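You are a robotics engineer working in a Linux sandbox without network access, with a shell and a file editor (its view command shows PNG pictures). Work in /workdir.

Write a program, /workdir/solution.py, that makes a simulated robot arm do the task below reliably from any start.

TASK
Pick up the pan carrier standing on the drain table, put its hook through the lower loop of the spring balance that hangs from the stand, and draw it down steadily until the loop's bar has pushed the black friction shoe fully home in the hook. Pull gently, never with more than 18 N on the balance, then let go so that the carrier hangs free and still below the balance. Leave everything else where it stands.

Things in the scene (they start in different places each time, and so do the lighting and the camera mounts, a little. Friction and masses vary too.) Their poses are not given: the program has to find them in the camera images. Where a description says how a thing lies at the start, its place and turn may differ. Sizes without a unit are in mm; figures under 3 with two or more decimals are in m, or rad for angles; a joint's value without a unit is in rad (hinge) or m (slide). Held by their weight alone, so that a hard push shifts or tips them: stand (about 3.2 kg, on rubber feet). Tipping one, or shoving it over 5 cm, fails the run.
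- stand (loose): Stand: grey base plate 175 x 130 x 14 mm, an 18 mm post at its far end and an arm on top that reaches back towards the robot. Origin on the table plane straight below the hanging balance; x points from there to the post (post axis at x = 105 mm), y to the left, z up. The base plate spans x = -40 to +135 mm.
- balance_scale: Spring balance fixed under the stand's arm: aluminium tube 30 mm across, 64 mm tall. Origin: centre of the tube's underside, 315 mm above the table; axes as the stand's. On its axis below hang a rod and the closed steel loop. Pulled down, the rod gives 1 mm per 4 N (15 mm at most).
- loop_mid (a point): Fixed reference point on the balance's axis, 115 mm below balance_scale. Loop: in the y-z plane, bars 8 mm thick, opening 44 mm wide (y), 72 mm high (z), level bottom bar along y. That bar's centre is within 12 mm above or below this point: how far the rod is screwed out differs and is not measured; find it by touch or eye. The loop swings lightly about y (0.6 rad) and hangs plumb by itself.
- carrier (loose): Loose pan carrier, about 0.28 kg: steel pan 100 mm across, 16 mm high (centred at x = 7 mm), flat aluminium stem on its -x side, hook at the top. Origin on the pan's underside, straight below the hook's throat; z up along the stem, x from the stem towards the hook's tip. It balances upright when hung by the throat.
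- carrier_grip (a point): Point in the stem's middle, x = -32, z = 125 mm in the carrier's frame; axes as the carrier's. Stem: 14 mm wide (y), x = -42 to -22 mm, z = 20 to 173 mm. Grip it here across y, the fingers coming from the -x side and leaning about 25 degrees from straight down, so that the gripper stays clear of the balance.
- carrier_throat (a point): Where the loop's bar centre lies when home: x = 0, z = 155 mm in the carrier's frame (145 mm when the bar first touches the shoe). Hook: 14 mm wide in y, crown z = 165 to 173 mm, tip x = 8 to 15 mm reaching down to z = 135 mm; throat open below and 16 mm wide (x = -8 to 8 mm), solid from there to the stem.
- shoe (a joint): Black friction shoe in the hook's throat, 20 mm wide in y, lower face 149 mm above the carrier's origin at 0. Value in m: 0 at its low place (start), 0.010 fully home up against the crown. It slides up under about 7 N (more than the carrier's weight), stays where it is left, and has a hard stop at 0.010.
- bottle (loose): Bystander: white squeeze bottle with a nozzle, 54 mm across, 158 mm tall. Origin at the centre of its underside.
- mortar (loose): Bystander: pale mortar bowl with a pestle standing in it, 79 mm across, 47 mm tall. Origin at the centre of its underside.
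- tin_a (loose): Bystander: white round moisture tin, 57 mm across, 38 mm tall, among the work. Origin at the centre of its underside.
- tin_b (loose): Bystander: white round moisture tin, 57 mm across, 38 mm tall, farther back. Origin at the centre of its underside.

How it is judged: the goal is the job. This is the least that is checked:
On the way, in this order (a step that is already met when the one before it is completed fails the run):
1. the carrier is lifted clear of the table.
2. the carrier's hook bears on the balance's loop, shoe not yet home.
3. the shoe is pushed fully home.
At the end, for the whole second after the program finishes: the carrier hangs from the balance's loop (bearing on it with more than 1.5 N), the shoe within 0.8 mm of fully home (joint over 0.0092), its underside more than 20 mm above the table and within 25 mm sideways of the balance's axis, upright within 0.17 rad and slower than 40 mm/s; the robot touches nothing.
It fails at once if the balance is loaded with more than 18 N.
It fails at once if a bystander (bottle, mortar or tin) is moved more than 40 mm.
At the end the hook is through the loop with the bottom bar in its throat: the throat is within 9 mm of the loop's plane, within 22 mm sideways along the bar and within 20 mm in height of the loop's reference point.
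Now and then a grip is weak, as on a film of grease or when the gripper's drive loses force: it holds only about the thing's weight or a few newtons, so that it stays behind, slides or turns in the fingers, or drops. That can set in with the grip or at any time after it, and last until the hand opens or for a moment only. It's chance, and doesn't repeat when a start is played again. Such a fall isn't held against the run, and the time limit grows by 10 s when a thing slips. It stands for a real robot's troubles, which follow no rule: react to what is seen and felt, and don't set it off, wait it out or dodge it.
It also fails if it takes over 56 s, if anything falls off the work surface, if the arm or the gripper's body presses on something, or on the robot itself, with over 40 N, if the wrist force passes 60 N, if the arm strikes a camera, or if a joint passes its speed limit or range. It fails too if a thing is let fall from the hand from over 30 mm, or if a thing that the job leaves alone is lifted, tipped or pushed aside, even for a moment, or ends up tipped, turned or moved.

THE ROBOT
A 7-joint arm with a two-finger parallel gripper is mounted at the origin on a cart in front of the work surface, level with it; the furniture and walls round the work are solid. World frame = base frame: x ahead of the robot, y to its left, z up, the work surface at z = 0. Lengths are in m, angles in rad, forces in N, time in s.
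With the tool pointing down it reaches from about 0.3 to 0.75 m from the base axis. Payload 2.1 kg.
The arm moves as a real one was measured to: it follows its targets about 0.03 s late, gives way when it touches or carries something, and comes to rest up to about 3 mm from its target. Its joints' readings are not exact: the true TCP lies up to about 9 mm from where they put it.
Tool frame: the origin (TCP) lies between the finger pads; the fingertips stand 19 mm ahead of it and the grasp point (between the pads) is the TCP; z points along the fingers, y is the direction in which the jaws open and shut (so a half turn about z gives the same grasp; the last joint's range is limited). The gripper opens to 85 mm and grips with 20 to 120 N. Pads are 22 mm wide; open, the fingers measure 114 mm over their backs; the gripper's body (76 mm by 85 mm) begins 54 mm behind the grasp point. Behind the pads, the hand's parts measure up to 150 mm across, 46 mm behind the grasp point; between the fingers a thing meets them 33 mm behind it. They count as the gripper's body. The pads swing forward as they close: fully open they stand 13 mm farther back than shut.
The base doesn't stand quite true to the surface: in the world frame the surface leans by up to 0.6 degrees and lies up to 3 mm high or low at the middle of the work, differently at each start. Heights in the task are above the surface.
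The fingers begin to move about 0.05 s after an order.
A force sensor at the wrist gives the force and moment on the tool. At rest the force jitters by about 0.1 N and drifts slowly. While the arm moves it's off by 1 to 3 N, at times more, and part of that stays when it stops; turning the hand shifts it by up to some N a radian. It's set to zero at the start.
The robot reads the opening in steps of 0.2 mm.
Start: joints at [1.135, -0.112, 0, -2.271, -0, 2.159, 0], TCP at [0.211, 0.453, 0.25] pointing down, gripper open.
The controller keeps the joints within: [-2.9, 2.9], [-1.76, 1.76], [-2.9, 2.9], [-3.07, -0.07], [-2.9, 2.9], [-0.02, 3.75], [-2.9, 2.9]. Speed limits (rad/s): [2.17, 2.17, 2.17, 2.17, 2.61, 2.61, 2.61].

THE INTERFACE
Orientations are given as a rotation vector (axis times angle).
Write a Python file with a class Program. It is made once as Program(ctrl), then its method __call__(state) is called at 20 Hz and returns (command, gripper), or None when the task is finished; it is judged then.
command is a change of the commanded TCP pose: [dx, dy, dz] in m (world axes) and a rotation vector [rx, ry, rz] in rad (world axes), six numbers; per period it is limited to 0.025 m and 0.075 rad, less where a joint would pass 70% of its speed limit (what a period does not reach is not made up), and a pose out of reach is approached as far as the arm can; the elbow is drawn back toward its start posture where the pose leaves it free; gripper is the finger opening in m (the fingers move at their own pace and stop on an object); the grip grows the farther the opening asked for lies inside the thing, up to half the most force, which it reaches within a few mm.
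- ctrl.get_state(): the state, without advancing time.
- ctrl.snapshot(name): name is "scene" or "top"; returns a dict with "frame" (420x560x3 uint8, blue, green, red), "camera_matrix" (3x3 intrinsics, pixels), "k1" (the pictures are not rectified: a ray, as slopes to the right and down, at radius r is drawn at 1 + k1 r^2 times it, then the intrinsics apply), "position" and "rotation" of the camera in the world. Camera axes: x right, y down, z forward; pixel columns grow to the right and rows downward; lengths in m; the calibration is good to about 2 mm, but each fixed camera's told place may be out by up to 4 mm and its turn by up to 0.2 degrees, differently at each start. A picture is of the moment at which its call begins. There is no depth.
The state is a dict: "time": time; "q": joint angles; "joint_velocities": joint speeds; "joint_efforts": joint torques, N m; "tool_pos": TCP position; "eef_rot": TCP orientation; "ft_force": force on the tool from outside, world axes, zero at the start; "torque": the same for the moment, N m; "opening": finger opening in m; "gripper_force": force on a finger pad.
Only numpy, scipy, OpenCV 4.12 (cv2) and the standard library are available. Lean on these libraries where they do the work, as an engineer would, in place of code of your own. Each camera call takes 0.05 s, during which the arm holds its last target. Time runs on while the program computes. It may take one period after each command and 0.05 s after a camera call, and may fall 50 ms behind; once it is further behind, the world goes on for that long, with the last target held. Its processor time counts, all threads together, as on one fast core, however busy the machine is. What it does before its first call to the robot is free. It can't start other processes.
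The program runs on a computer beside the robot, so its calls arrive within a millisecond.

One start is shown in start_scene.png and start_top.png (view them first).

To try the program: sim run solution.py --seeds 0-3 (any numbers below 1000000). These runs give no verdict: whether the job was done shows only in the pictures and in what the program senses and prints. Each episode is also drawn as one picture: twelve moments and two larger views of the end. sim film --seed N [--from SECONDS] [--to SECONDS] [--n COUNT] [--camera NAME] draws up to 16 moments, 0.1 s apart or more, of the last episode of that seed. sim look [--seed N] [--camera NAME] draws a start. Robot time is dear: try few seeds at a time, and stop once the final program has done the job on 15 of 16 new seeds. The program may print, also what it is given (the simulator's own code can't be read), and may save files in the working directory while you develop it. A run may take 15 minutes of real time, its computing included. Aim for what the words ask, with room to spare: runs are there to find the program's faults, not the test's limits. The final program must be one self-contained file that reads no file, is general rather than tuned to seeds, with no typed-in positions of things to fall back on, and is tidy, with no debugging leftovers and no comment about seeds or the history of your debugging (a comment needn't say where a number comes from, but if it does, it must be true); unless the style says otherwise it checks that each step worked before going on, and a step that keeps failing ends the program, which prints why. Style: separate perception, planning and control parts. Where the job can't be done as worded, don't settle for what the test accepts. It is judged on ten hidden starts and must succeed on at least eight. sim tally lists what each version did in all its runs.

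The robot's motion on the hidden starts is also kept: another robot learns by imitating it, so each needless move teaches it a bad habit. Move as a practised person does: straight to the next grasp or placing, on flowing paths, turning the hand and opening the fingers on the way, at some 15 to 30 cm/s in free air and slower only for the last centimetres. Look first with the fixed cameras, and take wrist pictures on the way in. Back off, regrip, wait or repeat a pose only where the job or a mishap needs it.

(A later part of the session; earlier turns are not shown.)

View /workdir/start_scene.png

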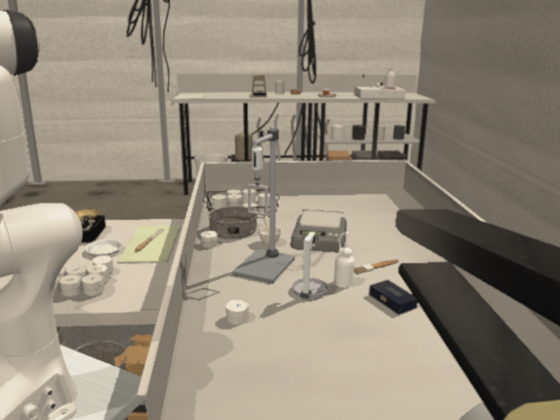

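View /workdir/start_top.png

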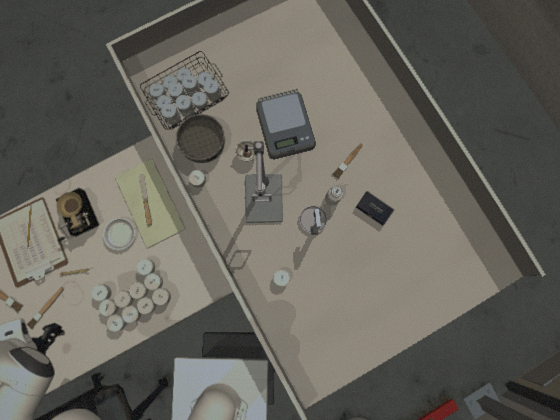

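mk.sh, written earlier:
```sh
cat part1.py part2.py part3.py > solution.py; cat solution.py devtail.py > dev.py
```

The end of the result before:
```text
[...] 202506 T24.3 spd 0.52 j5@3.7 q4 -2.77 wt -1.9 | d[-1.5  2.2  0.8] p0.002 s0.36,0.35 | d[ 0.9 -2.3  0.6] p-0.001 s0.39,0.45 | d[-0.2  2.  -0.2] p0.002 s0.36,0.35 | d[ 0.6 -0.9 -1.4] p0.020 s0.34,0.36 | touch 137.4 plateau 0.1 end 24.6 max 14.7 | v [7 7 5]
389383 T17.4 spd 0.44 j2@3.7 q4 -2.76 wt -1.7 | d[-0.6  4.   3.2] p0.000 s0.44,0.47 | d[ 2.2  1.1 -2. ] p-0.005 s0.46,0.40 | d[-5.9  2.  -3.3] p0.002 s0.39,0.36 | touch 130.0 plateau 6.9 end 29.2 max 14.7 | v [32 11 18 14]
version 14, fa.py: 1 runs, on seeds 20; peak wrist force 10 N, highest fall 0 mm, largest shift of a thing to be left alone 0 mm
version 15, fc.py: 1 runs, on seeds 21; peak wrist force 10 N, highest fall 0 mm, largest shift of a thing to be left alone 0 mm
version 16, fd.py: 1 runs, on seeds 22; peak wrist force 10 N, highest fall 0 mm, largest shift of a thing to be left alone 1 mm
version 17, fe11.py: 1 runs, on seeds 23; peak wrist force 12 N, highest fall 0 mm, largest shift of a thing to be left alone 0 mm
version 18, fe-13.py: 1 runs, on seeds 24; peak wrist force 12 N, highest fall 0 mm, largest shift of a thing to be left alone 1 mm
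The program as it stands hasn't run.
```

```bash
cd /workdir && cat part1.py part2.py
```

```bash
cd /workdir && cat part3.py devtail.py mk.sh; cat tr.py ov.py
```

```text
"""Hang the pan carrier on the spring balance and draw its friction shoe home.

Perception fits edge models of the stand and the carrier to the two fixed cameras,
planning turns their poses into hand paths that keep the arm clear, and control
follows the paths, pulls by feel and recovers when the carrier slips.
"""
from collections import deque
from dataclasses import dataclass
from itertools import product

import cv2
import numpy as np
from scipy.interpolate import BSpline
from scipy.ndimage import gaussian_filter1d, maximum_filter1d
from scipy.spatial.transform import Rotation

MM = 1e-3
PERIOD = 0.05
AHEAD, LEFT, UP = np.eye(3)


class Mishap(Exception):
    """A step didn't work, and may be tried again."""


class GiveUp(Exception):
    """The job can't be finished."""


# ---------------------------------------------------------------- geometry

def unit(v):
    return v / np.maximum(np.linalg.norm(v, axis=-1, keepdims=True), 1e-12)


def rotation(rotvec):
    return Rotation.from_rotvec(rotvec).as_matrix()


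def rotvec(matrix):
    return Rotation.from_matrix(matrix).as_rotvec()


def grid(*axes):
    return np.stack(np.meshgrid(*axes, indexing="ij"), -1).reshape(-1, len(axes))


def spread_over(half, step):
    return np.arange(-half, half + step / 2, step)


@dataclass
class Pose:
    p: np.ndarray
    R: np.ndarray

    @staticmethod
    def upright(p, yaw):
        return Pose(np.array(p, float), rotation(yaw * UP))

    def __matmul__(self, other):
        return Pose(self.apply(other.p), self.R @ other.R)

    def apply(self, points):
        return points @ self.R.T + self.p

    def local(self, points):
        return (points - self.p) @ self.R

    def inverse(self):
        return Pose(-self.p @ self.R, self.R.T)

    def shifted(self, step):
        return Pose(self.p + step, self.R)

    def moved(self, twist):
        """Shift and turn about the own origin, both in world axes."""
        return Pose(self.p + twist[:3], rotation(twist[3:]) @ self.R)

    def pitched(self, angle, pivot):
        """Nod forward about a point given in the own frame."""
        turned = self.R @ rotation(angle * LEFT)
        return Pose(self.apply(pivot) - turned @ pivot, turned)

    def twist_from(self, other):
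        return np.r_[self.p - other.p, rotvec(self.R @ other.R.T)]

    @property
    def yaw(self):
        return np.arctan2(-self.R[0, 1], self.R[1, 1])

    @property
    def pitch(self):
        return -np.arcsin(self.R[2, 0])


# ---------------------------------------------------------------- perception: shapes

EDGE_SPACING = 6 * MM


def along(length, density=1):
    """Evenly spread fractions of an edge that keep clear of its ends."""
    count = max(1, round(density * length / EDGE_SPACING))
    return (np.arange(count) + 0.5)[:, None] / count


class Box:
    """Axis-parallel box, in mm. A dark part is darker than whatever surrounds it."""

    def __init__(self, x, y, z, dark=False, density=1):
        self.low, self.high = np.array([x, y, z], float).T * MM
        self.dark, self.density = dark, density

    def edges(self, eye):
        """Points, tangents and outward directions (zero on a crease) of the edges facing the eye."""
        bounds = np.array([self.low, self.high])
        facing = np.array([eye < self.low, eye > self.high])
        for a in range(3):
            b, c = (a + 1) % 3, (a + 2) % 3
            for i, j in ((0, 0), (0, 1), (1, 0), (1, 1)):
                if facing[i, b] or facing[j, c]:
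                    start, tangent, outward = self.low.copy(), np.eye(3)[a], np.zeros(3)
                    start[b], start[c] = bounds[i, b], bounds[j, c]
                    if facing[i, b] != facing[j, c]:
                        outward[b], outward[c] = 2 * i - 1, 2 * j - 1
                    length = self.high[a] - self.low[a]
                    yield start + along(length, self.density) * length * tangent, tangent, outward

    def touches(self, points):
        return ((points > self.low - 0.1 * MM) & (points < self.high + 0.1 * MM)).all(1)

    def hides(self, points, rays):
        near, far = (self.low - points) / rays, (self.high - points) / rays
        enter, leave = np.minimum(near, far).max(1), np.maximum(near, far).min(1)
        return leave > np.maximum(enter, 0)


class Rod:
    """Cylinder between two points, in mm. `rims` lists the ends (0, 1) whose circles show as edges."""

    def __init__(self, start, end, radius, rims=(), dark=False):
        self.start, self.radius, self.rims, self.dark = np.array(start) * MM, radius * MM, rims, dark
        span = np.array(end) * MM - self.start
        self.length, self.axis = np.linalg.norm(span), unit(span)

    def edges(self, eye):
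        side = unit(np.cross(self.axis, eye - self.start))
        front = np.cross(side, self.axis)
        line = self.start + along(self.length) * self.length * self.axis
        for outward in (side, -side):
            yield line + self.radius * outward, self.axis, outward
        angle = 2 * np.pi * along(2 * np.pi * self.radius)
        radial = np.cos(angle) * side + np.sin(angle) * front
        for end in self.rims:
            centre = self.start + end * self.length * self.axis
            cap_seen = (eye - centre) @ self.axis * (2 * end - 1) > 0
            outline = ((radial @ front < 0) == cap_seen)[:, None]
            keep = outline[:, 0] | cap_seen
            yield (centre + self.radius * radial)[keep], np.cross(self.axis, radial)[keep], (radial * outline)[keep]

    def hides(self, points, rays):
        offset = points - self.start
        height, climb = offset @ self.axis, rays @ self.axis
        offset, flat = offset - np.outer(height, self.axis), rays - np.outer(climb, self.axis)
        a, b = (flat ** 2).sum(1), (offset * flat).sum(1)
        root = np.sqrt(np.maximum(b ** 2 - a * ((offset ** 2).sum(1) - self.radius ** 2), 0))
        ends = np.array([-height, self.length - height]) / climb
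        enter, leave = np.maximum((-b - root) / a, ends.min(0)), np.minimum((-b + root) / a, ends.max(0))
        return leave > np.maximum(enter, 0)


class Dish(Rod):
    """Open pan: its wall shows darker than both its floor and its surroundings."""

    def __init__(self, centre_x, height, radius, floor_height, floor_radius):
        super().__init__((centre_x, 0, 0), (centre_x, 0, height), radius, dark=True)
        self.floor_height, self.floor_radius = floor_height * MM, floor_radius * MM

    def edges(self, eye):
        angle = 2 * np.pi * along(2 * np.pi * self.radius)
        radial = np.cos(angle) * (1, 0, 0) + np.sin(angle) * (0, 1, 0)
        view = eye - self.start
        overhang = radial @ view / view[2]              # how far, per unit of height, the eye sees under the wall
        outside = overhang > 0
        floor = self.floor_radius + overhang * (self.length - self.floor_height) < self.radius - 2 * MM
        for keep, radius, height, sign in ((~outside, self.radius, self.length, 1), (outside, self.radius, 0, 1),
                                           (floor, self.floor_radius, self.floor_height, -1),
                                           (~floor, self.radius - 2 * MM, self.length, -1)):
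            ring = radial[keep]
            yield self.start + radius * ring + height * UP, np.cross(UP, ring), sign * ring

    def hides(self, points, rays):
        rim = points + rays * (self.length - points[:, 2:]) / rays[:, 2:] - self.start
        inside = np.linalg.norm((points - self.start)[:, :2], axis=1) < self.radius - 3 * MM
        return inside & (points[:, 2] < self.length) & (np.linalg.norm(rim[:, :2], axis=1) > self.radius)


@dataclass
class Outline:
    """Edge samples of a body in its own frame."""
    points: np.ndarray
    tangents: np.ndarray
    lighter: np.ndarray     # direction in which the picture must get lighter, or zero if either will do

    def __getitem__(self, keep):
        return Outline(self.points[keep], self.tangents[keep], self.lighter[keep])


def hidden(parts, points, eye):
    rays = unit(eye - points)
    return np.any([part.hides(points + 1.5 * MM * rays, rays) for part in parts], axis=0)


def outline_of(parts, eye):
    """The edges of a body that can be seen from `eye`, given in the body's frame."""
    rows = []
    for part in parts:
        row = np.vstack([np.hstack(np.broadcast_arrays(points, tangent, outward * part.dark))
                         for points, tangent, outward in part.edges(eye)])
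        for other in parts:
            if other is not part and isinstance(other, Box) and not part.dark:
                row = row[~other.touches(row[:, :3])]       # a seam between flush parts doesn't show
        rows.append(row)
    outline = Outline(*np.hsplit(np.vstack(rows), 3))
    end_on = np.abs((outline.tangents * unit(eye - outline.points)).sum(1)) > 0.94
    return outline[~end_on & ~hidden(parts, outline.points, eye)]


STAND = [
    Box((-40, 135), (-65, 65), (2, 14)),                            # base plate
    Rod((105, 0, 14), (105, 0, 26), 19, rims=(0,), dark=True),      # socket
    Rod((105, 0, 26), (105, 0, 418), 9, rims=(1,)),                 # post
    Box((91, 119), (-13, 13), (381, 409), dark=True),               # clamp
    Rod((105, 30, 395), (105, 38, 395), 9, rims=(0, 1), dark=True),   # clamp knob
    Rod((-15, 0, 395), (91, 0, 395), 6),                            # arm
    Rod((0, 0, 315), (0, 0, 375), 15),                              # balance tube
    Box((-15, -14), (-4, 4), (328, 368), dark=True),                # its reading slot
]
LOOP = [                                                            # origin: centre of the bottom bar
    Rod((0, -26, 0), (0, 26, 0), 4),
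    Rod((0, -26, 80), (0, 26, 80), 4),
    Rod((0, -26, 0), (0, -26, 80), 4),
    Rod((0, 26, 0), (0, 26, 80), 4),
    Rod((0, 0, 82), (0, 0, 90), 5, rims=(0, 1), dark=True),         # hinge
    Rod((0, 0, 97), (0, 0, 103), 8, rims=(0, 1), dark=True),        # nut on the rod
]
CARRIER = [
    Dish(7, 16, 50, 6, 44),                                         # pan
    Box((-45, -19), (-12, 12), (3, 22), dark=True),                 # foot of the stem
    Box((-42, -22), (-7, 7), (22, 173)),                            # stem
    Box((-22, -8), (-7, 7), (141, 173), density=2),                 # back of the throat
    Box((-8, 8), (-7, 7), (165, 173), density=2),                   # crown
    Box((8, 15), (-7, 7), (135, 173), density=3),                   # tip
    Box((-8, 8), (-10, 10), (149, 169), dark=True, density=3),      # shoe
]
TIN = [Rod((0, 0, 0), (0, 0, 38), 28, rims=(0, 1))]
LID = [Rod((0, 0, 37), (0, 0, 38), 18, rims=(1,))]   # where a tin has no edges
HAND = [                                                            # tool frame; only used to mask what it covers
    Box((-13, 13), (-18, 18), (-20, 20)),
    Box((-20, 20), (-62, 62), (-80, -18)),
    Rod((0, 0, -310), (0, 0, -54), 46),
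    Box((0, 85), (0, 85), (-200, -150)),
]

GRIP = np.array([-32, 0, 128]) * MM     # in the carrier's frame; 3 mm high, to spare the palm
THROAT = np.array([0, 0, 145]) * MM     # the bar's centre when it first touches the shoe


# ---------------------------------------------------------------- perception: pictures

class Picture:
    """A snapshot as log-brightness gradients, with the camera's projection."""
    EDGE_CONTRAST = 0.04    # gradient per pixel at which an edge counts about half

    def __init__(self, shot, camera=None):
        self.focal, self.centre = np.diag(shot["camera_matrix"])[:2], shot["camera_matrix"][:2, 2]
        self.k1 = shot["k1"]
        self.camera = camera or Pose(np.array(shot["position"]), rotation(shot["rotation"]))
        image = cv2.GaussianBlur(np.log(shot["frame"].astype(np.float32) + 40), (0, 0), 0.5)
        self.gradients = [cv2.Scharr(image, -1, dx, 1 - dx, scale=1 / 32) for dx in (1, 0)]

    def erase(self, parts, pose):
        """Wipe out a body's edges, leaving the picture as background."""
        mask = np.zeros(self.gradients[0].shape[:2], np.uint8)
        pixels = self.project(pose.apply(self.outline(parts, pose).points))
        mask[tuple(np.clip(pixels[:, ::-1].round().astype(int), 0, np.array(mask.shape) - 1).T)] = 1
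        mask = cv2.dilate(mask, np.ones((7, 7))) > 0
        for gradient in self.gradients:
            gradient[mask] = 0

    def keep_new_edges(self, background):
        """Fade the edges that the background picture shows too."""
        def energy(images):
            return cv2.blur(cv2.transform(sum(image * image for image in images), np.ones((1, 3))), (3, 3))

        change = energy([now - before for now, before in zip(self.gradients, background.gradients)])
        novelty = np.minimum(2 * change / (energy(self.gradients) + 1e-9), 1)
        self.gradients = [gradient * novelty[..., None] for gradient in self.gradients]
        return self

    def project(self, points):
        q = self.camera.local(points)
        slope = q[..., :2] / q[..., 2:]
        return slope * (1 + self.k1 * (slope ** 2).sum(-1, keepdims=True)) * self.focal + self.centre

    def draw(self, outline, pose):
        """World points, pixels, pixel normals and required polarity (+1, -1, 0) of an outline."""
        points = pose.apply(outline.points)
        pixels = self.project(points)
        tangents = unit(self.project(points + MM * outline.tangents @ pose.R.T) - pixels)
        normals = tangents[:, ::-1] * (1, -1)
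        lighter = self.project(points + MM * outline.lighter @ pose.R.T) - pixels
        return points, pixels, normals, np.sign((lighter * normals).sum(1)) * outline.lighter.any(1)

    def edge_strength(self, pixels, normals, polarity):
        """Evidence (0 to 1) of an edge across `normals` at `pixels`, an array of samples x trials x 2."""
        if not len(pixels):
            return np.zeros(pixels.shape[:2])
        where = pixels.astype(np.float32)
        gx, gy = (cv2.remap(g, where, None, cv2.INTER_CUBIC) for g in self.gradients)
        nx, ny = normals.T.astype(np.float32)[:, :, None, None]
        across, lengthwise = gx * nx + gy * ny, gy * nx - gx * ny
        energy = np.einsum("ijk,ijk->ij", across, across) / 3
        stray = np.einsum("ijk,ijk->ij", lengthwise, lengthwise) / 3
        size = np.sqrt(energy)
        strength = size / (size + self.EDGE_CONTRAST) * (energy / (energy + stray + 1e-9)) ** 2
        return strength * (across[..., 1] * polarity[:, None] >= 0)

    def outline(self, parts, pose, covers=()):
        """The body's visible edges. `covers` lists the (parts, pose) of things that may hide it."""
        outline = outline_of(parts, pose.local(self.camera.p))
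        for cover, place in covers:
            outline = outline[~hidden(cover, place.local(pose.apply(outline.points)), place.local(self.camera.p))]
        return outline

    def support(self, outline, pose, shifts=np.zeros((1, 3))):
        """Mean edge evidence for the body at `pose` plus each of the world `shifts`."""
        points, _, normals, polarity = self.draw(outline, pose)
< truncated lines 340-610 >
...), 0.02)


# ---------------------------------------------------------------- planning: arm model

LINKS = [(0, 0.333, 0), (0, 0, -1), (0, 0.316, 1), (0.0825, 0, 1), (-0.0825, 0.384, -1), (0, 0, 1), (0.088, 0, 1)]
TOOL_LENGTH = 0.2614
JOINT_LOW = np.array([-2.9, -1.76, -2.9, -3.07, -2.9, -0.02, -2.9])
JOINT_HIGH = np.array([2.9, 1.76, 2.9, -0.07, 2.9, 3.75, 2.9])
JOINT_PACE = 0.55 * np.array([2.17, 2.17, 2.17, 2.17, 2.61, 2.61, 2.61])
ELBOW_RETURN = 0.95     # rate, per second, at which the controller draws joint 3 back to zero
ARM_BALLS = {           # link index: x, y, z, radius in mm
    4: [(0, 75, 0, 55), (0, 80, -60, 45), (0, 70, -120, 35)],
    5: [(0, 0, 0, 55), (40, 0, 0, 52), (88, 0, 0, 48), (88, 35, 0, 47)],
    6: [(0, 0, 70, 45), (45, 45, 85, 32), (0, 0, 130, 42), (0, 0, 180, 42),
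        (0, 50, 215, 25), (0, -50, 215, 25), (0, 30, 260, 20), (0, -30, 260, 20)],
}
CARRIER_BALLS = [(7 + 30 * np.cos(a), 30 * np.sin(a), 14, 22) for a in np.arange(8) * np.pi / 4] + [(0, 0, 155, 20)]
OPEN_FINGER_BALLS = [(x, y, z, 7) for x in (-7, 7) for y in (-35, 35) for z in (245, 272)]
CARRIER_CAPSULES = [((-32, 0, 0), (-32, 0, 166), 7), ((-38, 0, 167), (10, 0, 167), 7)]
STAND_CAPSULES = [((0, 0, 290), (0, 0, 380), 15), ((-15, 0, 395), (105, 0, 395), 8), ((105, 0, 0), (105, 0, 410), 14)]
LOOP_CAPSULES = [((0, side, 0), (0, side, 80), 4) for side in (-26, 26)]
BYSTANDER_CAPSULES = [((0, 0, 0), (0, 0, 130), 30)]


def capsules(pose, rows):
    """Ends and radii in the world, from rows of ends and radius in mm."""
    return [(*pose.apply(np.array([start, end]) * MM), radius * MM) for start, end, radius in rows]


def crowding(frames, balls, things, clearance):
    """For each set of link frames, the squared share of `clearance` that the balls lack from the capsules."""
    centres = np.hstack([rows[:, :3] @ frames[:, link, :3, :3].transpose(0, 2, 1) + frames[:, link, None, :3, 3]
                         for link, rows in balls.items()])
    radii, gaps = np.concatenate([rows[:, 3] for rows in balls.values()]), np.full(len(frames), clearance)
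    for start, end, radius in things:
        offset, span = centres - start, end - start
        offset -= np.clip(offset @ span / (span @ span), 0, 1)[..., None] * span
        gaps = np.minimum(gaps, (np.sqrt(np.einsum("ijk,ijk->ij", offset, offset)) - radii).min(1) - radius)
    return (1 - gaps / clearance) ** 2


def link_frames(q):
    """Homogeneous frames of the seven links for rows of joint angles."""
    frame, frames = np.eye(4), []
    for (offset, length, twist), angle in zip(LINKS, q.T):
        fixed, joint = np.eye(4), np.tile(np.eye(4), (len(q), 1, 1))
        fixed[1:3, 1:3] = [[1 - abs(twist), -twist], [twist, 1 - abs(twist)]]
        fixed[:3, 3] = offset * AHEAD + length * fixed[:3, 2]
        joint[:, 0, 0] = joint[:, 1, 1] = np.cos(angle)
        joint[:, 1, 0], joint[:, 0, 1] = np.sin(angle), -np.sin(angle)
        frame = frame @ fixed @ joint
        frames.append(frame)
    return np.stack(frames, 1)


def predict_joints(q, paths, steps=50):
    """Joint angles (paths x steps x 7) that the controller will pass through on each path."""
    picks = [np.linspace(0, len(path) - 1, steps).round().astype(int) for path in paths]
    places = np.array([path.places[pick] for path, pick in zip(paths, picks)])
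    turns = np.array([path.turns[pick] for path, pick in zip(paths, picks)])
    interval = np.array([[len(path) * PERIOD / steps] for path in paths])
    q, history = np.tile(q, (len(paths), 1)), []
    for step in range(steps):
        frames = link_frames(q)
        axes, origins = frames[:, :, :3, 2], frames[:, :, :3, 3]
        tool = origins[:, 6] + TOOL_LENGTH * axes[:, 6]
        jacobian = np.concatenate([np.cross(axes, tool[:, None] - origins), axes], 2).transpose(0, 2, 1)
        error = np.hstack([places[:, step] - tool, rotvec(turns[:, step] @ frames[:, 6, :3, :3].transpose(0, 2, 1))])
        drift = -ELBOW_RETURN * interval * q * np.eye(7)[2]
        error -= np.einsum("nij,nj->ni", jacobian, drift)
        effort = np.linalg.solve(jacobian @ jacobian.transpose(0, 2, 1) + 1e-5 * np.eye(6), error[..., None])
        q = q + drift + (effort * jacobian).sum(1)
        history.append(q)
    return np.stack(history, 1)


# ---------------------------------------------------------------- planning: paths

class Path:
    """A smooth hand path that is drawn towards the given poses, one sample per control period."""
    ACCELERATION, BRAKING, CORNERING = 0.6, 0.35, 0.6       # m/s^2
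    TURN_RADIUS = 0.3                                       # path length that a radian of turning counts as

    def __init__(self, poses, speed, end_speed=0.0):
        degree = min(3, len(poses) - 1)
        knots = np.r_[[0] * degree, np.linspace(0, 1, len(poses) - degree + 1), [1] * degree]
        curve = BSpline(knots, [pose.twist_from(poses[-1]) for pose in poses], degree)(np.linspace(0, 1, 150))
        shifts, turns = np.hsplit(np.diff(curve, axis=0), 2)
        steps = np.maximum(np.linalg.norm(shifts, axis=1), self.TURN_RADIUS * np.linalg.norm(turns, axis=1)) + 1e-9
        travel = np.r_[0, np.cumsum(steps)]
        bend = np.linalg.norm(np.diff(shifts / steps[:, None], axis=0), axis=1) / steps[1:]
        limits = np.r_[0, np.minimum(speed ** 2, self.CORNERING / (bend + 1e-9)), end_speed ** 2]
        gaps = travel[:, None] - travel
        speeds = np.sqrt((limits + 2 * np.maximum(self.ACCELERATION * gaps, -self.BRAKING * gaps)).min(1))
        times = np.r_[0, np.cumsum(2 * steps / (speeds[1:] + speeds[:-1]))]
        self.end = poses[-1]
        self.sample(times, curve)

    def sample(self, times, twists):
        ticks = np.linspace(0, times[-1], int(times[-1] / PERIOD) + 2)
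        self.twists = np.column_stack([np.interp(ticks, times, column) for column in twists.T])
        self.places, self.turns = self.end.p + self.twists[1:, :3], rotation(self.twists[1:, 3:]) @ self.end.R

    def spare_joints(self, q):
        """Slow down smoothly where a joint would race, as the wrist does when hand and forearm are in line."""
        rates = np.abs(np.diff(np.vstack([q, predict_joints(q, [self], len(self))[0]]), axis=0)) / PERIOD
        stretch = np.maximum((rates / JOINT_PACE).max(1), 1)
        stretch = gaussian_filter1d(maximum_filter1d(stretch, 3), 1.0, mode="nearest")
        self.sample(np.r_[0, np.cumsum(stretch)] * PERIOD, self.twists)
        return self

    def __len__(self):
        return len(self.places)

    def __getitem__(self, index):
        return Pose(self.places[index], self.turns[index])


def grasp_with(lean):
    """The hand in the carrier's frame, its fingers leaning forward from straight down."""
    return Pose(GRIP, rotation((np.pi - lean) * LEFT) @ rotation(np.pi * UP))


class Planner:
    """Plain paths, bent only as far as it takes to keep clear of things and of the joint limits."""
    LEANS = np.radians([25, 27, 30, 33, 36, 23, 20])
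    LEAN_COSTS = np.array([0, 0.03, 0.08, 0.14, 0.2, 0.06, 0.3])     # a steeper hand passes nearer the balance
    CLEARANCE, FINGER_CLEARANCE = 30 * MM, 20 * MM
    JOINT_MARGIN, ELBOW_SWING = 0.12, 1.15
    BENDING = np.array([0.05, 0.05, 0.03, 0, 0, 0.25])      # spread of the trial changes to a via pose
    TRAVEL_HEIGHT = 85 * MM
    STAGING = 55 * MM       # how far before the loop the hook is looked at
    ENTRY = 116 * MM        # the bar's height in the carrier's frame when the hook is midway up the loop

    def __init__(self, vision):
        self.loop = vision.loop
        self.stand = capsules(vision.stand, STAND_CAPSULES) + capsules(vision.loop, LOOP_CAPSULES)
        self.bystanders = [capsule for place in vision.tall_things
                           for capsule in capsules(Pose.upright(place, 0), BYSTANDER_CAPSULES)]

    def risks(self, joints, held=None, standing=None):
        """How far each posture eats into the margins (1 is a touch).

        `held` is the carrier in the hand's frame; `standing` is a carrier that the open fingers must straddle.
        """
        frames = link_frames(joints.reshape(-1, 7))
        balls = {link: np.array(rows) * MM for link, rows in ARM_BALLS.items()}
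        if held:
            carried = np.array(CARRIER_BALLS) * MM
            carried[:, :3] = held.apply(carried[:, :3]) + TOOL_LENGTH * UP
            balls[6] = np.vstack([balls[6], carried])
        risk = crowding(frames, balls, self.stand, self.CLEARANCE)
        # A bystander may be only a shadow, so it must never drive the arm into the stand.
        risk += 0.3 * np.log1p(crowding(frames, balls, self.bystanders, self.CLEARANCE))
        if standing:
            fingers = {6: np.array(OPEN_FINGER_BALLS) * MM}
            risk += crowding(frames, fingers, capsules(standing, CARRIER_CAPSULES), self.FINGER_CLEARANCE)
        straining = np.maximum(1 - np.minimum(joints - JOINT_LOW, JOINT_HIGH - joints).min(-1) / self.JOINT_MARGIN, 0)
        swinging = np.maximum(np.abs(joints[..., 2]) - self.ELBOW_SWING, 0)
        return risk.reshape(swinging.shape) + straining ** 2 / 2 + swinging / 4

    def route(self, q, poses, free, speed, **carrier):
        """The path through `poses`, those indexed in `free` being moved by cross-entropy search if need be."""
        random = np.random.default_rng(0)
        bends, best = np.zeros((1, len(poses), 6)), (np.inf,)
        spread = np.isin(np.arange(len(poses)), free)[:, None] * self.BENDING
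        for _ in range(7):
            paths = [Path([pose.moved(twist) for pose, twist in zip(poses, bend)], speed) for bend in bends]
            risks = self.risks(predict_joints(q, paths), **carrier)
            costs = risks.max(1) + 3 * risks.mean(1) + 0.004 * np.array([len(path) for path in paths])
            order = np.argsort(costs)
            if costs[order[0]] < best[0]:
                best = costs[order[0]], paths[order[0]], risks[order[0]]
            _, path, risk = best
            if risk.max() < max(risk[0], risk[-1]) + 0.03:
                break
            bends = bends[order[:4]].mean(0) + spread * random.standard_normal((32, *spread.shape))
            spread = spread * 0.85
        if risk.max() > 2.5:
            raise GiveUp("the arm has no clear path past the stand")
        return path

    @staticmethod
    def reach_poses(hand, goal):
        """Swing round the base, then come down on the stem along the fingers."""
        descent = [goal.shifted(-length * goal.R[:, 2]) for length in (0.17, 0.1, 0.05, 0)]
        start, end = (np.arctan2(pose.p[1], pose.p[0]) for pose in (hand, goal))
        if abs(end - start) < 0.8:
            return [hand, hand.moved(descent[0].twist_from(hand) / 3), *descent]
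        vias = [Pose(rotation((start + share * (end - start)) * UP) @ (0.42, 0, 0.27),
                     hand.moved(share * goal.twist_from(hand)).R) for share in (0.35, 0.7)]
        return [hand, *vias, *descent]

    def reach(self, q, hand, carrier):
        """The grasp whose lean leaves the wrist most room, and the path to it."""
        paths = [Path(self.reach_poses(hand, carrier @ grasp_with(lean)), 0.3) for lean in self.LEANS]
        risks = self.risks(predict_joints(q, paths)[:, -1])
        grasp = grasp_with(self.LEANS[np.argmin(risks + self.LEAN_COSTS)])
        poses = self.reach_poses(hand, carrier @ grasp)
        if np.linalg.norm(hand.p - poses[-1].p) < 30 * MM:
            return grasp, Path([hand, poses[-1]], 0.1)
        return grasp, self.route(q, poses, range(1, len(poses) - 3), 0.3, standing=carrier)

    def carry(self, q, hand, held, ending):
        """Rise straight to the travelling height, cross over, and end through the carrier poses `ending`."""
        ending = [pose @ held.inverse() for pose in ending]
        climb = self.TRAVEL_HEIGHT - (hand @ held).p[2]
        poses = [hand] + [hand.shifted(share * climb * UP) for share in (0.5, 1) if climb > 15 * MM]
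        vias = [poses[-1].moved(share * ending[0].twist_from(poses[-1])) for share in (0.35, 0.7)]
        return self.route(q, poses + vias + ending, (len(poses), len(poses) + 1), 0.25, held=held)

    def put_back(self, q, hand, held, place):
        """A path that ends with the carrier upright above `place`, high enough for it to dangle clear."""
        hover = place.shifted(25 * MM * UP)
        offset = (hand @ held).apply(GRIP) - place.apply(GRIP)
        if np.linalg.norm(offset[:2]) < 30 * MM:
            return Path([hand, place.shifted(np.clip(offset[2], 0, 25 * MM) * UP) @ held.inverse()], 0.1)
        return self.carry(q, hand, held, [place.shifted(self.TRAVEL_HEIGHT * UP), hover])

    def on_bar(self, depth, beyond=0.0):
        """Upright carrier pose that has the bar `depth` up its axis, with the throat `beyond` the loop's plane."""
        return self.loop @ Pose.upright(beyond * AHEAD - depth * UP, 0)

    def staged(self):
        return self.on_bar(self.ENTRY, -self.STAGING)

    def insertion(self, hand, held, beyond, end_speed):
        """Line up, pass the hook through the loop and curve down towards the bar."""
        now = self.loop.local((hand @ held).apply(THROAT))[0]
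        stations = [(self.ENTRY, 0.85 * now), (self.ENTRY, 0.5 * now), (self.ENTRY, beyond), (122 * MM, beyond)]
        return Path([hand] + [self.on_bar(*station) @ held.inverse() for station in stations], 0.12, end_speed)

    def extraction(self, hand, held):
        """Lift the hook off the bar and back it out of the loop, however the carrier hangs in the fingers."""
        throat = self.loop.local((hand @ held).apply(THROAT))
        raised = hand.shifted((THROAT[2] - self.ENTRY - throat[2]) * UP)
        return Path([hand, raised, raised, raised.shifted(-(self.STAGING + throat[0]) * self.loop.R[:, 0])], 0.1)

    @staticmethod
    def withdrawal(hand, distance, flatter=0.0):
        """Draw the open fingers back along themselves, or on a `flatter` line."""
        return Path([hand, hand.shifted(-distance * unit(hand.R[:, 2] * (1 + flatter, 1 + flatter, 1)))], 0.2)

    @staticmethod
    def out_of_sight(hand):
        """Up and round towards the start, so that the arm hides nothing on the table below."""
        raised, turn = hand.shifted(0.06 * UP), rotation(0.5 * UP)
        return Path([hand, raised, Pose(turn @ (0.38 * unit(hand.p * (1, 1, 0)) + 0.34 * UP), turn @ hand.R)], 0.25)

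    def near_loop(self, carrier):
        return np.abs(self.loop.local(carrier.apply(THROAT))).max() < 40 * MM

    def hooked(self, carrier):
        """Does the bar lie in the throat?"""
        ahead, aside, above = self.loop.local(carrier.apply(THROAT))
        return abs(ahead) < 12 * MM and abs(aside) < 22 * MM and -20 * MM < above < 4 * MM

    def hangs(self, carrier):
        """Is the free carrier off the ground below the loop, as far down as when it hangs by the throat?"""
        ahead, aside, above = self.loop.local(carrier.p)
        return np.hypot(ahead, aside) < 35 * MM and -166 * MM < above < -139 * MM
```

```text
# ---------------------------------------------------------------- control

class Arm:
    """Servoing and touch. Its moves are generators that yield one (command, gripper) per period."""
    GAIN = 0.15             # share of the tracking error made up per period
    LAG = 0.55              # periods by which the hand trails the goal last sent
    BUMP = 10.0             # N
    OPEN = 56 * MM

    def __init__(self, state):
        self.forces = deque(maxlen=4)
        self.sense(state)
        self.goal = self.previous = self.hand
        self.jaws = state["opening"]

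    def sense(self, state):
        self.time, self.q = state["time"], np.array(state["q"])
        self.hand = Pose(np.array(state["tool_pos"]), rotation(state["eef_rot"]))
        self.opening, self.squeeze = state["opening"], state["gripper_force"]
        self.force = np.array(state["ft_force"])
        self.forces.append(self.force)

    @property
    def steady_force(self):
        return np.mean(self.forces, 0)

    @property
    def on_stem(self):
        return self.jaws == 0 and 10 * MM < self.opening < 18 * MM

    @property
    def firm(self):
        return self.on_stem and self.squeeze > 30

    def step(self, goal, corrected=1.0):
        """Send the next goal, and make up the tracking error along the `corrected` axes."""
        error = self.goal.twist_from(self.hand) + self.LAG * self.previous.twist_from(self.goal)
        command = goal.twist_from(self.goal) + self.GAIN * corrected * error
        self.previous, self.goal = self.goal, goal
        yield command, self.jaws

    def hold(self, periods, corrected=1.0):
        for _ in range(periods):
            yield from self.step(self.goal, corrected)

    def halt(self):
        """Come to rest, and take the pose reached as the goal."""
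        yield from self.hold(4, 0)
        self.goal = self.previous = self.hand

    def follow(self, path, watch=None):
        before = self.steady_force
        for goal in path.spare_joints(self.q):
            if np.linalg.norm(self.force - before) > self.BUMP and self.force @ self.force > before @ before:
                raise Mishap("the hand ran into something")
            if watch:
                watch()
            yield from self.step(goal)

    def sink(self, speed):
        """One period straight down, leaving the height to the arm's own compliance."""
        yield from self.step(self.goal.shifted(-speed * PERIOD * UP), np.array([1, 1, 0, 1, 1, 1]))

    def close(self):
        self.jaws = 0.0
        for _ in range(20):
            yield from self.hold(1, self.squeeze < 1)
            if self.firm:
                yield from self.hold(1, 0)
                return
        raise Mishap("the fingers have no firm hold on the stem")

    def open(self):
        self.jaws = self.OPEN
        for _ in range(20):
            yield from self.hold(1, 0)
            if self.opening > 0.7 * self.OPEN:
                self.goal = self.previous = self.hand
                return
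        raise GiveUp("the fingers don't open")


class Job:
    """The task as a chain of steps. Each step is a generator that returns the step to take next."""
    WEIGHT = 2.75               # N, the carrier's
    SPRING = 4 / MM             # N/m, the balance's
    TOUCH, PULL, HARD_PULL = 2.0, 12.5, 14.5     # N on the balance
    LOWERING = 0.03             # m/s
    MISHAPS = 7                 # allowed in all
    LAST_WAIT = 50.0            # s after which the swing is no longer waited out

    def __init__(self, ctrl, arm):
        self.arm, self.vision = arm, Vision(ctrl)
        self.planner = Planner(self.vision)
        self.carrier = self.home = self.vision.carrier      # where it was last seen; where it last stood
        self.grasp = None       # the hand in the carrier's frame, as planned
        self.held = None        # the carrier in the hand's frame, as last seen
        self.first_hold = None  # the same, as seen before the loop
        self.empty = None       # upward force reading with the hand empty
        self.shoe_moved = self.shoe_home = False
        self.beyond = 0.0       # correction of the aim along the hook, learnt by touch

    def run(self):
        step, mishaps = self.pick_up, 0
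        while step:
            try:
                step = yield from step()
            except Mishap as mishap:
                mishaps += 1
                if mishaps > self.MISHAPS:
                    raise GiveUp(f"too many mishaps, the last: {mishap}") from None
                print(f"{self.arm.time:.1f} s: {mishap}")
                step = self.recover

    # The steps when all goes well.

    def pick_up(self):
        arm = self.arm
        self.grasp, path = self.planner.reach(arm.q, arm.goal, self.carrier)
        self.held, self.home, arm.jaws = self.grasp.inverse(), self.carrier, arm.OPEN
        yield from arm.follow(path)
        yield from arm.hold(1)
        self.empty = arm.steady_force[2]
        yield from arm.close()
        return self.carry

    def carry(self):
        arm = self.arm
        lift_checked = (arm.hand @ self.held).p[2] > 25 * MM

        def watch():
            nonlocal lift_checked
            carrier = arm.hand @ self.held
            self.check_not_dropped()
            if not arm.firm:
                raise Mishap("the grip gave way")
            if lift_checked and not self.bears_weight():
                raise Mishap("the carrier's weight is gone from the hand")
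            if not lift_checked and carrier.p[2] > 25 * MM:
                lift_checked = True
                if self.vision.slipped(carrier, arm.hand):
                    raise Mishap("the carrier slipped as it was lifted")

        yield from arm.follow(self.planner.carry(arm.q, arm.goal, self.held, [self.planner.staged()]), watch)
        yield from arm.hold(3)
        if not self.look_in_hand():
            raise Mishap("the carrier slipped on the way")
        self.first_hold = self.held
        return self.hook_on

    def hook_on(self):
        arm = self.arm
        at_rest = arm.steady_force[2]
        yield from arm.follow(self.planner.insertion(arm.goal, self.held, self.beyond, self.LOWERING))
        for _ in range(4):
            yield from arm.sink(self.LOWERING)
        unloaded = min(arm.steady_force[2], at_rest + 1.0)
        self.empty = unloaded + self.WEIGHT
        given = yield from self.draw_down(unloaded)
        if given is None or (given < 6 * MM and not self.shoe_moved):
            depth = (arm.hand @ self.held).local(self.planner.loop.p)[2] - self.HARD_PULL / self.SPRING
            self.beyond += -6 * MM if given is not None and depth > 135 * MM else 6 * MM
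            raise Mishap("the hook missed the bar" if given is None else "the bar isn't on the shoe")
        return self.let_go

    def let_go(self):
        arm = self.arm
        self.shoe_home, self.carrier = True, self.planner.on_bar(155 * MM)
        yield from self.ease_off()
        yield from arm.open()
        yield from arm.follow(self.planner.withdrawal(arm.goal, 70 * MM, flatter=1.5))
        carrier = self.vision.locate([self.carrier], arm.hand)
        if carrier is None or not self.planner.hangs(carrier):
            raise Mishap("the carrier doesn't hang from the loop")
        self.carrier = carrier
        return self.finish

    def finish(self):
        if not (yield from self.wait_until_still(0.025, self.LAST_WAIT - self.arm.time)):
            raise GiveUp("the carrier hangs, but is still swinging")
        print("The carrier hangs from the balance with its shoe home.")

    # Recovery.

    def recover(self):
        """Rest the carrier safely, find it, and choose the step that takes it from there."""
        arm, planner = self.arm, self.planner
        yield from arm.halt()
        if arm.on_stem:
            well_held = self.look_in_hand()
            yield from self.ease_off()
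            self.carrier = arm.hand @ self.held
            at_loop = planner.near_loop(self.carrier)
            if planner.hooked(self.carrier) or (at_loop and self.shoe_moved):
                self.carrier = planner.on_bar(150 * MM)
            elif well_held and at_loop:
                return self.try_again
            elif well_held and self.bears_weight():
                return self.carry
            elif at_loop or self.bears_weight():
                yield from self.put_back(at_loop)
        yield from arm.open()
        self.carrier = yield from self.find_again()
        if planner.hangs(self.carrier):
            return self.finish if self.shoe_home else self.regrip
        return self.pick_up

    def find_again(self):
        """The free carrier: between the open fingers or, with the hand drawn back, anywhere."""
        arm, planner = self.arm, self.planner
        guess = Pose.upright(self.carrier.apply(GRIP) - rotation(self.carrier.yaw * UP) @ GRIP, self.carrier.yaw)
        carrier = self.vision.locate([guess], arm.hand)
        if carrier and np.linalg.norm(carrier.apply(GRIP) - arm.hand.p) < 28 * MM:
            return carrier
        yield from arm.follow(planner.withdrawal(arm.goal, 110 * MM))
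        for attempt in range(2):
            carrier = self.vision.locate([guess, planner.on_bar(145 * MM)], arm.hand, anywhere=True)
            if carrier:
                return carrier
            if attempt == 0:
                yield from arm.follow(planner.out_of_sight(arm.goal))
        raise GiveUp("the carrier is lost from sight, or has fallen over")

    def try_again(self):
        """Raise the well held carrier off the bar, ready to hook it on anew."""
        raised = self.planner.on_bar(self.planner.ENTRY).p[2] - self.carrier.p[2]
        yield from self.arm.follow(Path([self.arm.goal, self.arm.goal.shifted(raised * UP)], 0.1))
        yield from self.arm.hold(3)
        return self.hook_on

    def put_back(self, from_loop):
        """Stand a badly held carrier where it last stood."""
        arm, planner = self.arm, self.planner
        if from_loop:
            yield from arm.follow(planner.extraction(arm.goal, self.held))
        yield from arm.follow(planner.put_back(arm.q, arm.goal, self.held, self.home), self.check_not_dropped)
        while arm.force[2] < self.empty + 1.5 and (arm.hand @ self.held).p[2] > self.home.p[2] - 8 * MM:
            yield from arm.sink(self.LOWERING)
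        self.carrier = arm.hand @ self.held

    def regrip(self):
        """Take the hanging carrier afresh and finish the pull."""
        arm, planner = self.arm, self.planner
        yield from self.wait_until_still(0.05, 2.0)
        depth = np.clip(planner.loop.p[2] - self.carrier.p[2], 145 * MM, 155 * MM)
        self.held = self.first_hold or self.grasp.inverse()
        yield from arm.follow(Path([arm.goal, planner.on_bar(depth) @ self.held.inverse()], 0.1))
        yield from arm.hold(4)
        self.empty = arm.steady_force[2]
        yield from arm.close()
        if (yield from self.draw_down(self.empty - self.WEIGHT)) is None:
            raise Mishap("the carrier came off the bar")
        return self.let_go

    # Sensing and feeling, shared by the steps.

    def bears_weight(self):
        return min(force[2] for force in self.arm.forces) < self.empty - 0.3 * self.WEIGHT

    def check_not_dropped(self):
        if not self.arm.on_stem:
            raise Mishap("the carrier dropped from the fingers")

    def look_in_hand(self):
        """Measure how the carrier sits in the fingers; is that still about as it was gripped?"""
        arm = self.arm
        self.carrier = arm.hand @ self.held
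        seen = self.vision.locate([self.carrier], arm.hand)
        if seen is None:
            return False
        # The pads fix its turn, except for nodding.
        nodded = self.carrier.pitched(seen.pitch - self.carrier.pitch, THROAT)
        self.carrier = nodded.shifted(seen.apply(THROAT) - nodded.apply(THROAT))
        self.held = arm.hand.inverse() @ self.carrier
        change = self.grasp @ self.held
        return arm.firm and abs(change.pitch) < 0.12 and np.linalg.norm(change.apply(GRIP) - GRIP) < 20 * MM

    def draw_down(self, unloaded):
        """Lower until the balance bears the full pull. Returns how far the shoe gave, or None if no bar was met."""
        arm = self.arm
        touched_at, sideways = arm.hand.p[2], arm.steady_force[:2]
        while True:
            load = arm.force[2] - unloaded
            depth = (arm.hand @ self.held).local(self.planner.loop.p)[2]
            if load < self.TOUCH:
                touched_at = arm.hand.p[2] + max(load, 0) / self.SPRING
            given = touched_at - arm.hand.p[2] - load / self.SPRING
            self.shoe_moved |= given > 4 * MM
            target = self.PULL if given > 9.5 * MM else self.HARD_PULL
            if load > target:
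                return given
            if load < self.TOUCH and depth > 160 * MM:
                return None
            if given > 18 * MM:
                raise Mishap("the fingers slid down the stem")
            if np.linalg.norm(arm.force[:2] - sideways) > 6:
                raise Mishap("the carrier is caught sideways")
            free = load < self.TOUCH and depth < 141 * MM
            yield from arm.sink(self.LOWERING if free else np.clip(4 * MM * (target - load), 5 * MM, 16 * MM))

    def ease_off(self):
        """Rise until the hand no longer presses the carrier down."""
        arm = self.arm
        for _ in range(60):
            excess = arm.force[2] - self.empty
            if excess < 0.8:
                break
            yield from arm.sink(-np.clip(4 * MM * excess, 5 * MM, 25 * MM))
        yield from arm.sink(0)

    def wait_until_still(self, speed, patience):
        """Watch the hanging carrier's pan until it has been slower than `speed` for half a swing."""
        arm = self.arm
        sightings, deadline = deque(maxlen=4), arm.time + patience
        while arm.time < deadline:
            yield from arm.hold(1, 0)
            self.carrier = self.vision.track(self.carrier, arm.hand)
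            sightings.append(np.r_[arm.time, self.carrier.p[:2]])
            steps = np.diff(sightings, axis=0)
            if len(steps) == 3 and (np.linalg.norm(steps[:, 1:], axis=1) < speed * steps[:, 0]).all():
                return True
        return False


class Program:
    def __init__(self, ctrl):
        self.ctrl, self.arm, self.commands = ctrl, None, None

    def __call__(self, state):
        try:
            if self.arm is None:
                self.arm = Arm(state)
                self.commands = Job(self.ctrl, self.arm).run()
            self.arm.sense(state)
            return next(self.commands, None)
        except GiveUp as reason:
            print(f"Stopped: {reason}.")
            return None


# ---- development logging
import pickle as _pk, os as _os
_Base = Program
class _Spy:
    def __init__(s,c): s.c=c; s.shots=[]
    def snapshot(s,n):
        r=s.c.snapshot(n); s.shots.append((n,s.st,r)); return r
def _f(p): return None if p is None else (p.p,p.R)
_calls=[]
def _wrap(name):
    f=getattr(Vision,name)
    def g(self,*a,**k):
        n=len(self.ctrl.shots); r=f(self,*a,**k); _calls.append((name,n,a,k,r)); _calls_v[:]=[self]; return r
    setattr(Vision,name,g)
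_calls_v=[]
for _n in ('slipped','locate','track'): _wrap(_n)
def _plain(x):
    if isinstance(x,Pose): return ('pose',x.p,x.R)
    if isinstance(x,(list,tuple)): return [_plain(y) for y in x]
    if isinstance(x,dict): return {k:_plain(y) for k,y in x.items()}
    return x
class Program(_Base):
    def __init__(s,c): s.spy=_Spy(c); _Base.__init__(s,s.spy); s.log=[]
    def __call__(s,st):
        s.spy.st=st
        if getattr(s,'weak',0)==1: st=dict(st,gripper_force=60. if st['opening']>.008 else st['gripper_force'],real=st['gripper_force'])
        try: r=_Base.__call__(s,st)
        except Exception:
            import traceback; traceback.print_exc(); r=None
        g=s.commands; names=[]
        while g is not None and getattr(g,'gi_frame',None): names.append(g.gi_code.co_name); g=g.gi_yieldfrom
        if r is not None: s.job=s.commands.gi_frame.f_locals['self']; r=fault(s,st,names,r)
        s.log.append(('.'.join(names[1:3]),st,_plain(s.arm.goal),s.job.empty,_plain(s.job.held)))
        if r is None:
            i=int(abs(s.spy.shots[0][2]['position'][0])*1e8)%1000000; v=s.job.vision
            _os.makedirs('/workdir/logs',exist_ok=True)
            _pk.dump(dict(log=s.log,shots=s.spy.shots,calls=_plain(_calls),v=_plain([v.stand,v.loop,v.carrier,{k:b.camera for k,b in v.backgrounds.items()}])),open('/workdir/logs/%06d.pk'%i,'wb')); print('log %06d'%i)
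        return r
def fault(s,st,names,r): return r
cat part1.py part2.py part3.py > solution.py; cat solution.py devtail.py > dev.py
from an import *
d=load('logs/%s.pk'%sys.argv[1]); t0,t1=map(float,sys.argv[2:4]); pv=None
for tag,st,g,e,h in d['log'][::int(sys.argv[4]) if len(sys.argv)>4 else 1]:
    if t0<=st['time']<=t1: print('%.2f'%st['time'],tag,(st['tool_pos']*1e3).round(1),(g.twist_from(H(st))*1e3).round().astype(int),st['ft_force'].round(1),'%.1f %.0f'%(st['opening']*1e3,st['gripper_force']),st['joint_velocities'].round(1))
from an import *
def tile(d,v,n,j,pose,hand,c,dots=True):
    name,st,shot=d['shots'][n+j]; pic=Picture(shot,v.cameras[name]); w,h,f=64,(56 if j==0 else 92),6
    x,y=pic.project(c).astype(int); x-=w//2;y-=h//2; a=shot['frame'][y:y+h,x:x+w]*1.
    a=cv2.resize(((a-a.min())/(a.max()-a.min())*255).astype(np.uint8),None,fx=f,fy=f,interpolation=cv2.INTER_CUBIC)
    if pose is not None:
      for parts,p,cov,col in ((CARRIER,pose,v.covers(hand),(0,0,255)),(STAND,v.stand,[(HAND,hand),(CARRIER,pose)],(0,255,0))):
        for u in pic.project(p.apply(pic.outline(parts,p,cov).points)): cv2.circle(a,tuple(np.round((u-(x,y)+.5)*f-.5).astype(int)),1,col,-1)
    return a
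if __name__=='__main__':
  cols=[]
  for n in sys.argv[1:]:
    d=load('logs/%s.pk'%n); v=vis(d)
    for name,k,a,kw,r in d['calls']:
        if name=='locate':
            c=(r or a[0][0]).apply(.09*UP); cols.append(np.vstack([tile(d,v,k,j,r,a[1],c) for j in (0,1)]))
  while len(cols)>5 and len(cols)%5: cols.append(0*cols[0])
  cv2.imwrite('pics/a.png',np.vstack([np.hstack(cols[i:i+5]) for i in range(0,len(cols),5)]))
```

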